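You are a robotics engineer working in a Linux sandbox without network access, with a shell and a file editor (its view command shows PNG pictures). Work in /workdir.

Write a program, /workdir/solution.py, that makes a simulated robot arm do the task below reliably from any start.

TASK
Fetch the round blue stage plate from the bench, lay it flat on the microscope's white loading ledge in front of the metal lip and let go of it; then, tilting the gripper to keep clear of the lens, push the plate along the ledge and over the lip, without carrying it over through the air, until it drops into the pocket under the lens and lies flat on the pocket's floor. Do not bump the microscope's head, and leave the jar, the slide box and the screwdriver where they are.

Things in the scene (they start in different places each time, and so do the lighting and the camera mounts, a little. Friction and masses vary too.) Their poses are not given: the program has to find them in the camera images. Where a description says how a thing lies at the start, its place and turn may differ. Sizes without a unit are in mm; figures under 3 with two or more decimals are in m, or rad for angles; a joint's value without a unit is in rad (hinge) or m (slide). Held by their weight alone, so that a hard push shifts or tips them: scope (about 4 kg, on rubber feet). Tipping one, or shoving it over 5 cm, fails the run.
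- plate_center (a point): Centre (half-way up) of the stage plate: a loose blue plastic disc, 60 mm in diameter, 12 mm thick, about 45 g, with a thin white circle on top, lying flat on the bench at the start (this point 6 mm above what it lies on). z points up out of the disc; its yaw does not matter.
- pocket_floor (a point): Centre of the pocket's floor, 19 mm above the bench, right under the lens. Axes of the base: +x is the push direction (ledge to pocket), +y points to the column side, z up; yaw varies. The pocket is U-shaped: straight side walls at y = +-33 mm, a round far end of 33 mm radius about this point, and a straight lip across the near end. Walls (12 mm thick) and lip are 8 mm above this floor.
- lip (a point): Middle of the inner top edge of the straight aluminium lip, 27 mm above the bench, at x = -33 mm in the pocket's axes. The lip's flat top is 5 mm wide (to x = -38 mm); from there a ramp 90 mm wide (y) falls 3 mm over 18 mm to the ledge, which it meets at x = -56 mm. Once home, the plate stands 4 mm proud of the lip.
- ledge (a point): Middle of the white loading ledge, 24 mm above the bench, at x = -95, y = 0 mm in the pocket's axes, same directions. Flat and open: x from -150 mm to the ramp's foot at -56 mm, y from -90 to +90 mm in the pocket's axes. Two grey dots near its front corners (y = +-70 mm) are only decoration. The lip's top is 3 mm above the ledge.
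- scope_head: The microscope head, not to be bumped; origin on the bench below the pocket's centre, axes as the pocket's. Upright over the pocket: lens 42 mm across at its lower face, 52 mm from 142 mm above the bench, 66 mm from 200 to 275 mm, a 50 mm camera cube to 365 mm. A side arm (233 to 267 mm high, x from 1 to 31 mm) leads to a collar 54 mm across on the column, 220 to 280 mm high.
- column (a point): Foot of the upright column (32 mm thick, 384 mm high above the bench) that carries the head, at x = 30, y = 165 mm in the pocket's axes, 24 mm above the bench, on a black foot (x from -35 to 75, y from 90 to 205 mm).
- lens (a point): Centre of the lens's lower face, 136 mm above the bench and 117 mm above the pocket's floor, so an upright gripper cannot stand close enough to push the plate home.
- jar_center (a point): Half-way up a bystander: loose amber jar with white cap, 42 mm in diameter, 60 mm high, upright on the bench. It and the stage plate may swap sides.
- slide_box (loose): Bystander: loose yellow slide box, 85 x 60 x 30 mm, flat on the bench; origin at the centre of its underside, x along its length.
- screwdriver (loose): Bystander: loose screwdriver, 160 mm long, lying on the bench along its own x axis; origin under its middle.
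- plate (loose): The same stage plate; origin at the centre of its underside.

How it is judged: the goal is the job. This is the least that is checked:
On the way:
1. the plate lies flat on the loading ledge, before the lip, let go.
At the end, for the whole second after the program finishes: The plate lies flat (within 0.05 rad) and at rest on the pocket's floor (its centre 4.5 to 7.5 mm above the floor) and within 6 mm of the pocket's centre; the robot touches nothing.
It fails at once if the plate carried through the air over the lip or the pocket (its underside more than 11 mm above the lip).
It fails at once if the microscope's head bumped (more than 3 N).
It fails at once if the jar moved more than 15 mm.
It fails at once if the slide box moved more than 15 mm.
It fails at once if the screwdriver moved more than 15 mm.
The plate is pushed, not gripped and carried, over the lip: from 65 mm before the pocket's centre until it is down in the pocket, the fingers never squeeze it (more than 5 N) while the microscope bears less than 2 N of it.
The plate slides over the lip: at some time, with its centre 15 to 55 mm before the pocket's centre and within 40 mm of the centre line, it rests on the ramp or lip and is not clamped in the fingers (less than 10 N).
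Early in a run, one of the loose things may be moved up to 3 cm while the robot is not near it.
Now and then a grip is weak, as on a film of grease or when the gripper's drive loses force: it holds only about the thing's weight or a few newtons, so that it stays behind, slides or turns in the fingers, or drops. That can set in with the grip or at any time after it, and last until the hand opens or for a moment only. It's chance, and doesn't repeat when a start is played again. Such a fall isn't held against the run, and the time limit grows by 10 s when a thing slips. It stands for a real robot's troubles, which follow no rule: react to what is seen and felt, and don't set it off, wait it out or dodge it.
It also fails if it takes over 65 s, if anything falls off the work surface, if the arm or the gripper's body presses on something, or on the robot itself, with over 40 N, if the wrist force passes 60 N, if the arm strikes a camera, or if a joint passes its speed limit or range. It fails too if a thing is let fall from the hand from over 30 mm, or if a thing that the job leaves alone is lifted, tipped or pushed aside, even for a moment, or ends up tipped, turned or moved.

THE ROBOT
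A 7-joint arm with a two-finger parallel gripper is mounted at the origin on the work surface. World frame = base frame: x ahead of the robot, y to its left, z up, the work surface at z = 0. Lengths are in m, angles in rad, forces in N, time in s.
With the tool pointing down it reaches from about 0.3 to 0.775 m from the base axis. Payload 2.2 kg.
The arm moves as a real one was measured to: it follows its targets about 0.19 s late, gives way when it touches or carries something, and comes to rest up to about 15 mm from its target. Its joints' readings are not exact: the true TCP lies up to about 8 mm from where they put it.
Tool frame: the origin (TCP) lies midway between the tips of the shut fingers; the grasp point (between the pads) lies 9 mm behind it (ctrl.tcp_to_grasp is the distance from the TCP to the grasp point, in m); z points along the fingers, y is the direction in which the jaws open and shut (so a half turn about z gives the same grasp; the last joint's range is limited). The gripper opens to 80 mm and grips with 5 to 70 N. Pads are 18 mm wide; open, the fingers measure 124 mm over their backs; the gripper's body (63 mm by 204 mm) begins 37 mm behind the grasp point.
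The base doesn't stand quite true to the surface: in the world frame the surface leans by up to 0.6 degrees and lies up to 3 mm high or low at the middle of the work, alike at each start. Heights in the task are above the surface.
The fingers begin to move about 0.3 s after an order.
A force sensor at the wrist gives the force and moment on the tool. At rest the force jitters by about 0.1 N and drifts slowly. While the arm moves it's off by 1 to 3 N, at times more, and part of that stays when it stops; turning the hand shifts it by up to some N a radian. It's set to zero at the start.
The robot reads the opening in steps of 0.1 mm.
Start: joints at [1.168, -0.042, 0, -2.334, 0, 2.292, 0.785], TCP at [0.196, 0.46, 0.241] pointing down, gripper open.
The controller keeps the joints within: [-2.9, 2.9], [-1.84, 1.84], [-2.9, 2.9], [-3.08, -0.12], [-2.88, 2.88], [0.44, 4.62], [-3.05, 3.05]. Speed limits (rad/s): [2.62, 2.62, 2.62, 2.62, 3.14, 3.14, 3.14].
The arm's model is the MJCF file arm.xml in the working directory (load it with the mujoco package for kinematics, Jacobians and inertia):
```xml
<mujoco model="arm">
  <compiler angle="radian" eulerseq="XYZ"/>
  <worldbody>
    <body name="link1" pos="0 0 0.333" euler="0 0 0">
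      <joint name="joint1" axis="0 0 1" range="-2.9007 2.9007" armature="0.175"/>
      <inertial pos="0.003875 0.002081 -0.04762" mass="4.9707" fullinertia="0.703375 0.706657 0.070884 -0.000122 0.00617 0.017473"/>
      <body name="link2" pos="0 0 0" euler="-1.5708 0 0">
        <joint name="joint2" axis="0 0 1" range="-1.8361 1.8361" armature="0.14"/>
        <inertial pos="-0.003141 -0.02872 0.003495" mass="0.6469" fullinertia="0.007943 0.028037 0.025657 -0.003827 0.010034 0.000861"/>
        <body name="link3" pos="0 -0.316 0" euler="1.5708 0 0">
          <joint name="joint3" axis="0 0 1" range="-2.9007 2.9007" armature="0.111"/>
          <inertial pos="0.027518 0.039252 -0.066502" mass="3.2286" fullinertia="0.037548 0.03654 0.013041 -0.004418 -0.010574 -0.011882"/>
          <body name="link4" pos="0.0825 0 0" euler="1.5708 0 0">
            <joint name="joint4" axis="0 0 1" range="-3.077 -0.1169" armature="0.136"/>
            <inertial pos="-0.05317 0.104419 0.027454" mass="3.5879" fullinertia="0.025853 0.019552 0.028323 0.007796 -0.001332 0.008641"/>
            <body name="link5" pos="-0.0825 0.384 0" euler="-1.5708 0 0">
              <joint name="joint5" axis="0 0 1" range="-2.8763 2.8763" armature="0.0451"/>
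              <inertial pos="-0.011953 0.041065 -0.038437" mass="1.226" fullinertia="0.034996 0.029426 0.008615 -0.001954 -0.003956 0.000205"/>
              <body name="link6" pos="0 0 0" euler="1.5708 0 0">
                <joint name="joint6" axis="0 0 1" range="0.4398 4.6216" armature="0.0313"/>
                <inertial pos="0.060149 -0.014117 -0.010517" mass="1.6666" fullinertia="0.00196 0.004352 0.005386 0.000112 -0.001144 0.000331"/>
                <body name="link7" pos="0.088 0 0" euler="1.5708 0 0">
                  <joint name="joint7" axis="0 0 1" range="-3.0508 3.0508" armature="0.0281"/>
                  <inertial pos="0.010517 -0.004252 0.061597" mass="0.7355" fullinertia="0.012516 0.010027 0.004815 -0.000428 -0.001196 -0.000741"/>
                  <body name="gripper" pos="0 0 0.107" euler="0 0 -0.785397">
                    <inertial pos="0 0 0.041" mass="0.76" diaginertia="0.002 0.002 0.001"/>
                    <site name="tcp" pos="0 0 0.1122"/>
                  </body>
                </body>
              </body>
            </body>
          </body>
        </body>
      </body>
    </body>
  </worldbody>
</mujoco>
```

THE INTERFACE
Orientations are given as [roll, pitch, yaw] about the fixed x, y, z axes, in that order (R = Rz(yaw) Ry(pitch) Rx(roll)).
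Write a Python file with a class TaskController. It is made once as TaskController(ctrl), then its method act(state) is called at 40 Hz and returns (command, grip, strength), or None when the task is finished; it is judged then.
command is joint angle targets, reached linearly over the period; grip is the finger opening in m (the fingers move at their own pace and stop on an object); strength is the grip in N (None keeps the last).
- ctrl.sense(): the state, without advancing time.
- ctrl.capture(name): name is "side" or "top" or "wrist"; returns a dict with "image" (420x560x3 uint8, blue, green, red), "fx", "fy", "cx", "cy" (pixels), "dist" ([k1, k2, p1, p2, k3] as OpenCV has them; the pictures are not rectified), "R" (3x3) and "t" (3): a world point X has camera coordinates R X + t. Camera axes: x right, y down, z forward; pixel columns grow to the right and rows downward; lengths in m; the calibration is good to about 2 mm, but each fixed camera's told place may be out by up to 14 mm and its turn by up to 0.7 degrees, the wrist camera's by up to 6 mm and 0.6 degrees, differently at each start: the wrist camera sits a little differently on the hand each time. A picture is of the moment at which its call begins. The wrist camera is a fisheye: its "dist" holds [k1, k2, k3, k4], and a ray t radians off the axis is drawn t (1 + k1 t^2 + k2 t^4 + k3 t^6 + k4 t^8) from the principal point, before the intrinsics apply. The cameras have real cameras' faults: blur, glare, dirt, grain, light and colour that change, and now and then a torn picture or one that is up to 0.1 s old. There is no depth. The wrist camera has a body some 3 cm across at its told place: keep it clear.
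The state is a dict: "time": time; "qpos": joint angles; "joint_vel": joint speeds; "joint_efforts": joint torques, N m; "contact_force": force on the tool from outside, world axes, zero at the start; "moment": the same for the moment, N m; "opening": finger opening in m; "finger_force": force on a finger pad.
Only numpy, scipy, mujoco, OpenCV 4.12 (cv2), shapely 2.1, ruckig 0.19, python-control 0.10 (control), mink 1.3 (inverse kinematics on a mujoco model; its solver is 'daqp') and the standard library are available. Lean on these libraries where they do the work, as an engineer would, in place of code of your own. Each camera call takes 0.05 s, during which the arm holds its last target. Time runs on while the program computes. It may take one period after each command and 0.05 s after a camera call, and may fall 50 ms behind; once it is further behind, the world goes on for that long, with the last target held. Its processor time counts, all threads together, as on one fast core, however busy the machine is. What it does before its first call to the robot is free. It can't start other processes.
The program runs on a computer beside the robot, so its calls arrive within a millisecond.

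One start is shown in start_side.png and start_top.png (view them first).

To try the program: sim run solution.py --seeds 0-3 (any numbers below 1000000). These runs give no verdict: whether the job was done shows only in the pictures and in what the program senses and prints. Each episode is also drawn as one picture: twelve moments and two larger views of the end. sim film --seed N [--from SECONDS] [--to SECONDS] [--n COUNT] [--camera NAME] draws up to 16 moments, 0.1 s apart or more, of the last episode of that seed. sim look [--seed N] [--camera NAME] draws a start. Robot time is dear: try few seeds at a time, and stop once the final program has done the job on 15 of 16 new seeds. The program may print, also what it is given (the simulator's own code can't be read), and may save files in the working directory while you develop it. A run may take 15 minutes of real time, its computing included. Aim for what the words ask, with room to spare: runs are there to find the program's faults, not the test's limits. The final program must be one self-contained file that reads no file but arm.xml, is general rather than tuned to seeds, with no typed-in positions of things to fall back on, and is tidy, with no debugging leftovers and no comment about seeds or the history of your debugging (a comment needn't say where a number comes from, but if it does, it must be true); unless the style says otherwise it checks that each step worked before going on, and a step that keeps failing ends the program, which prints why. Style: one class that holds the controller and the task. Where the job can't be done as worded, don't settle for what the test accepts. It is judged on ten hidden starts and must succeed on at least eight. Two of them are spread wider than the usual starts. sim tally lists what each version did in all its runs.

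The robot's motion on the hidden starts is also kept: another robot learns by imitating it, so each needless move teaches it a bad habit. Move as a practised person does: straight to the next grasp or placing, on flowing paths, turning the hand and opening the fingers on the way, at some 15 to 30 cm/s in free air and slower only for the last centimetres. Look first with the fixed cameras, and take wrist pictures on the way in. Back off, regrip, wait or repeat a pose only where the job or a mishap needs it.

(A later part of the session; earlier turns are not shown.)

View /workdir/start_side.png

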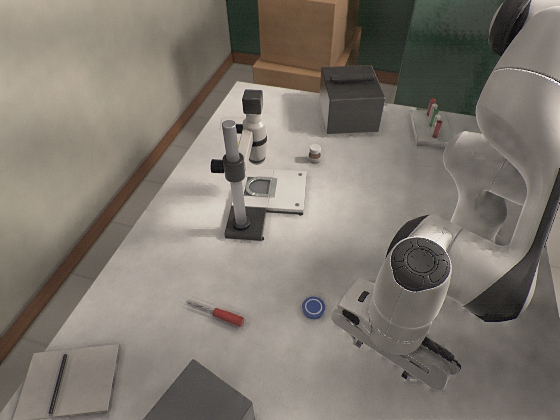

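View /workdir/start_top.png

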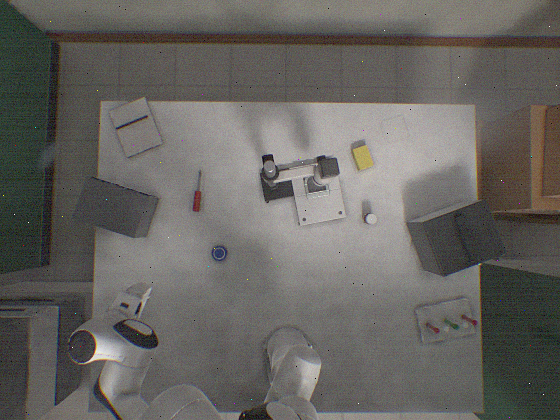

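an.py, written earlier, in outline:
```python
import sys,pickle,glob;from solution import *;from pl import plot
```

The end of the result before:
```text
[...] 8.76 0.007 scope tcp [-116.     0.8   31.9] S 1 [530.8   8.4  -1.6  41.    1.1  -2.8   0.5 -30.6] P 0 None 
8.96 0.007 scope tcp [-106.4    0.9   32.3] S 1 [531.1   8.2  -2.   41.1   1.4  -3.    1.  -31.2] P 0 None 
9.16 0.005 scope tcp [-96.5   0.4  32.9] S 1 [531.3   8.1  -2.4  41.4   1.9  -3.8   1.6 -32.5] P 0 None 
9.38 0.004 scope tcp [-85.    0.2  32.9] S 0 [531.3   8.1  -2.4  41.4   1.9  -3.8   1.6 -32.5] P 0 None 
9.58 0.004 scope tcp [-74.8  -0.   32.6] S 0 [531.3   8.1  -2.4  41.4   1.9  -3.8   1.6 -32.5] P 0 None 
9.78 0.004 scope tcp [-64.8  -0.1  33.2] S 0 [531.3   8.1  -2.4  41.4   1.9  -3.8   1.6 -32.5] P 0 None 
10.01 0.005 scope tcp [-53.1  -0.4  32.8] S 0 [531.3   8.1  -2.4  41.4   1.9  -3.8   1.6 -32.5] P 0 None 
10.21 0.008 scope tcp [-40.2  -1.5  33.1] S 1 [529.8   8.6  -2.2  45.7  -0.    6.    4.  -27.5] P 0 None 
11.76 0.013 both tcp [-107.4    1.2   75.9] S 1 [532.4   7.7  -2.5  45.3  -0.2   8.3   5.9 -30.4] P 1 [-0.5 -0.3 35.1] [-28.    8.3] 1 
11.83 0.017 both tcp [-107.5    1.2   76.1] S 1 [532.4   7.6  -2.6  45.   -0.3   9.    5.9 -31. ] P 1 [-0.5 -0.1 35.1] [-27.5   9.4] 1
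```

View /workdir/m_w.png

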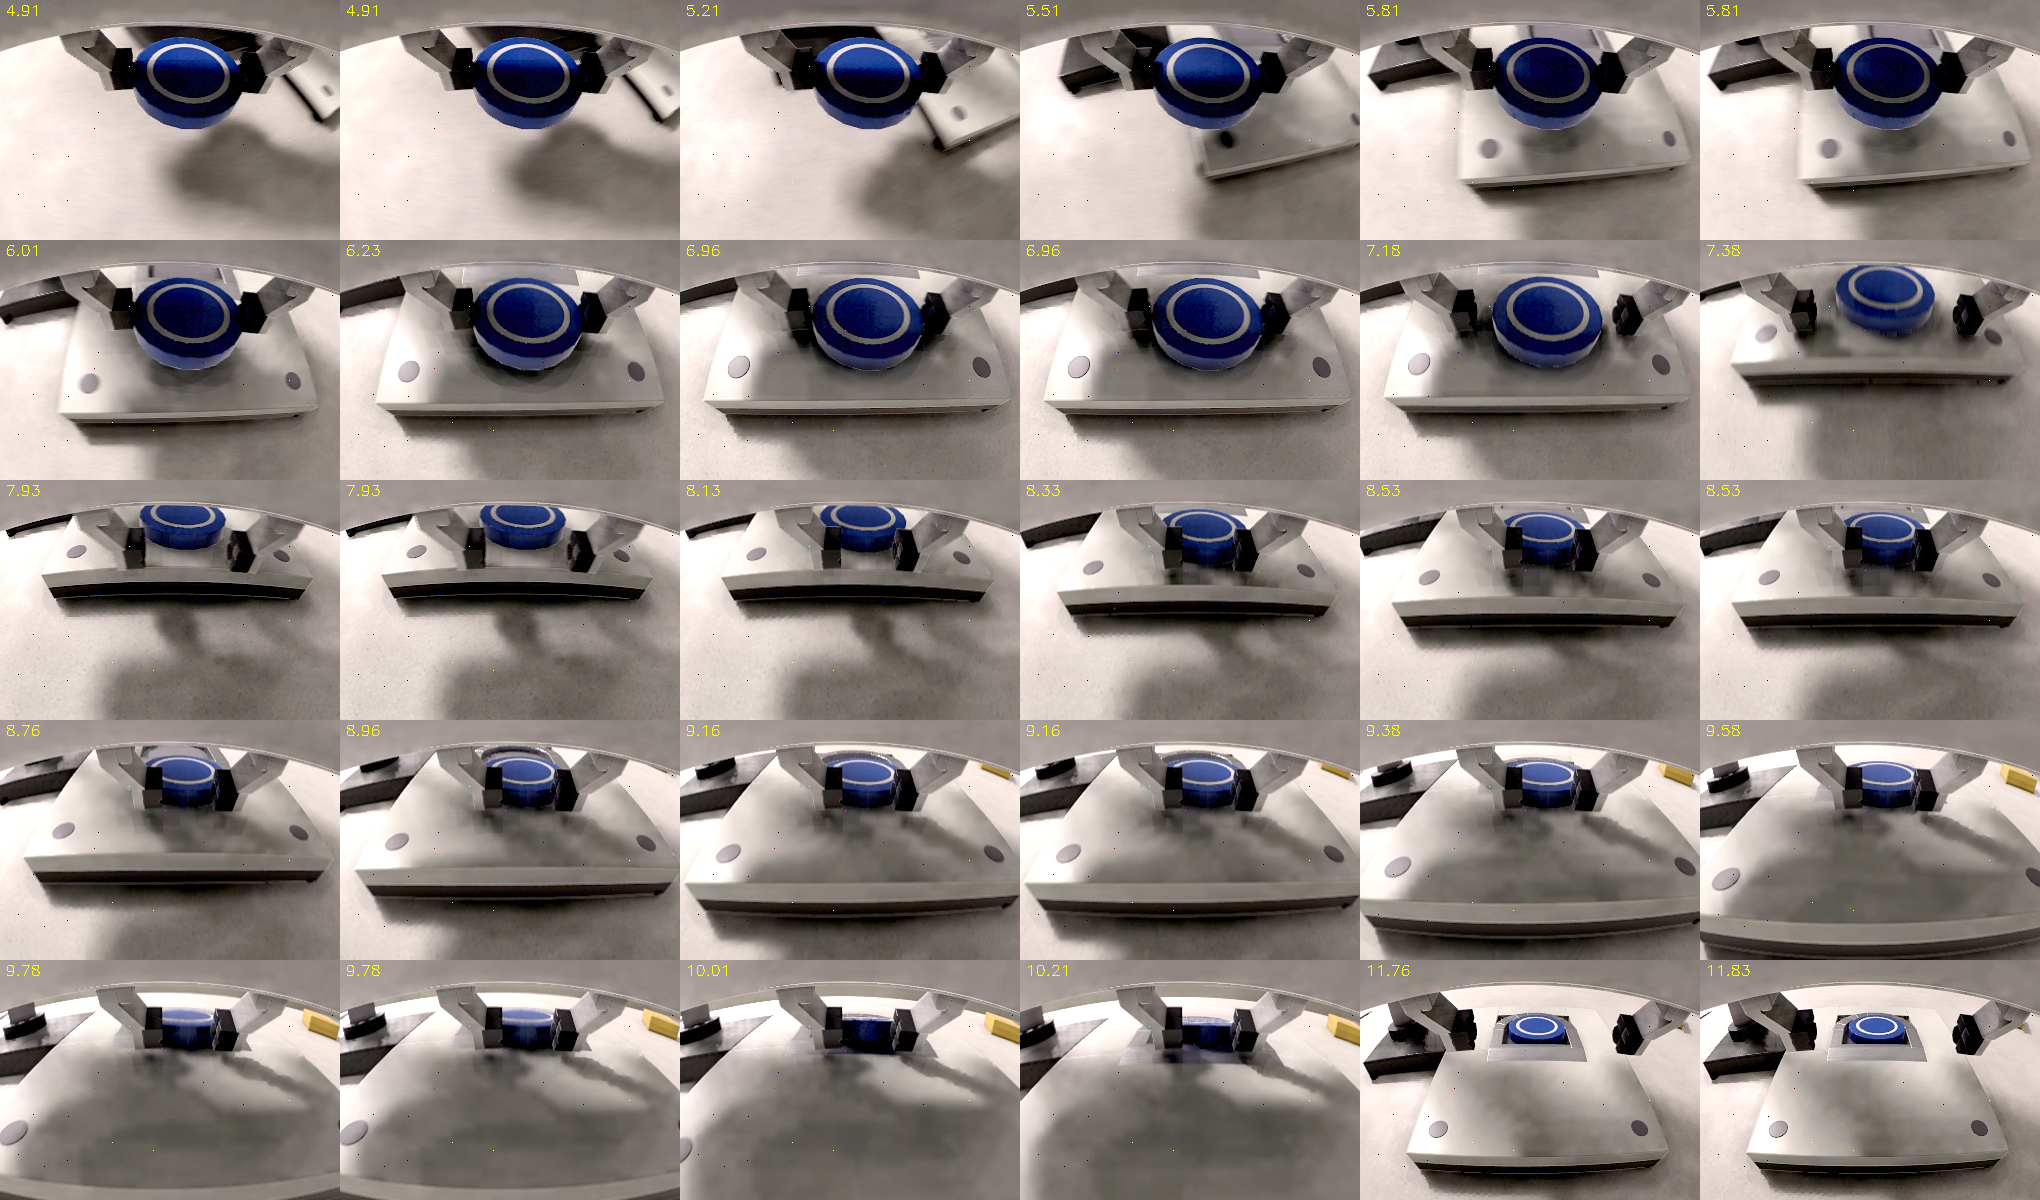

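```bash
cd /workdir; cat > rv.py <<'E'
from an import *
o=[]
for f,ts in (('data/run_1799215315546.pkl',(6.96,11.83)),('data/run_1799215311707.pkl',(11.58,16.66))):
  D=load(f)
  for t in ts:
    i=min([i for i in D['ims'] if 'w' in i],key=lambda i:abs(i['t']-t));v=SimpleNamespace(**i['view'])
    xs=np.arange(.06,-.17,-.00025);ys=np.arange(.11,-.11,-.00025)
    P=c.from_frame(i['scope'][:4],np.stack(np.broadcast_arrays(xs[:,None],ys,.024),-1))
    im=cv2.remap(v.image,c.project(v,P).astype('f4'),None,cv2.INTER_CUBIC);im=(255*(im/np.percentile(im,97)).clip(0,1)**.7).astype('u1')
    px=lambda x,y:(int((.11-y)*4000),int((.06-x)*4000))
    cv2.rectangle(im,px(.075,.09),px(-.15,-.09),(0,255,0));cv2.rectangle(im,px(.045,.045),px(-.056,-.045),(0,255,0))
    for d in DOTS:cv2.circle(im,px(*d[:2]),28,(0,0,255))
    o.append(im)
cv2.imwrite('z.png',np.vstack([np.hstack(o[:2]),np.hstack(o[2:])]))
E
python rv.py
```

View /workdir/z.png

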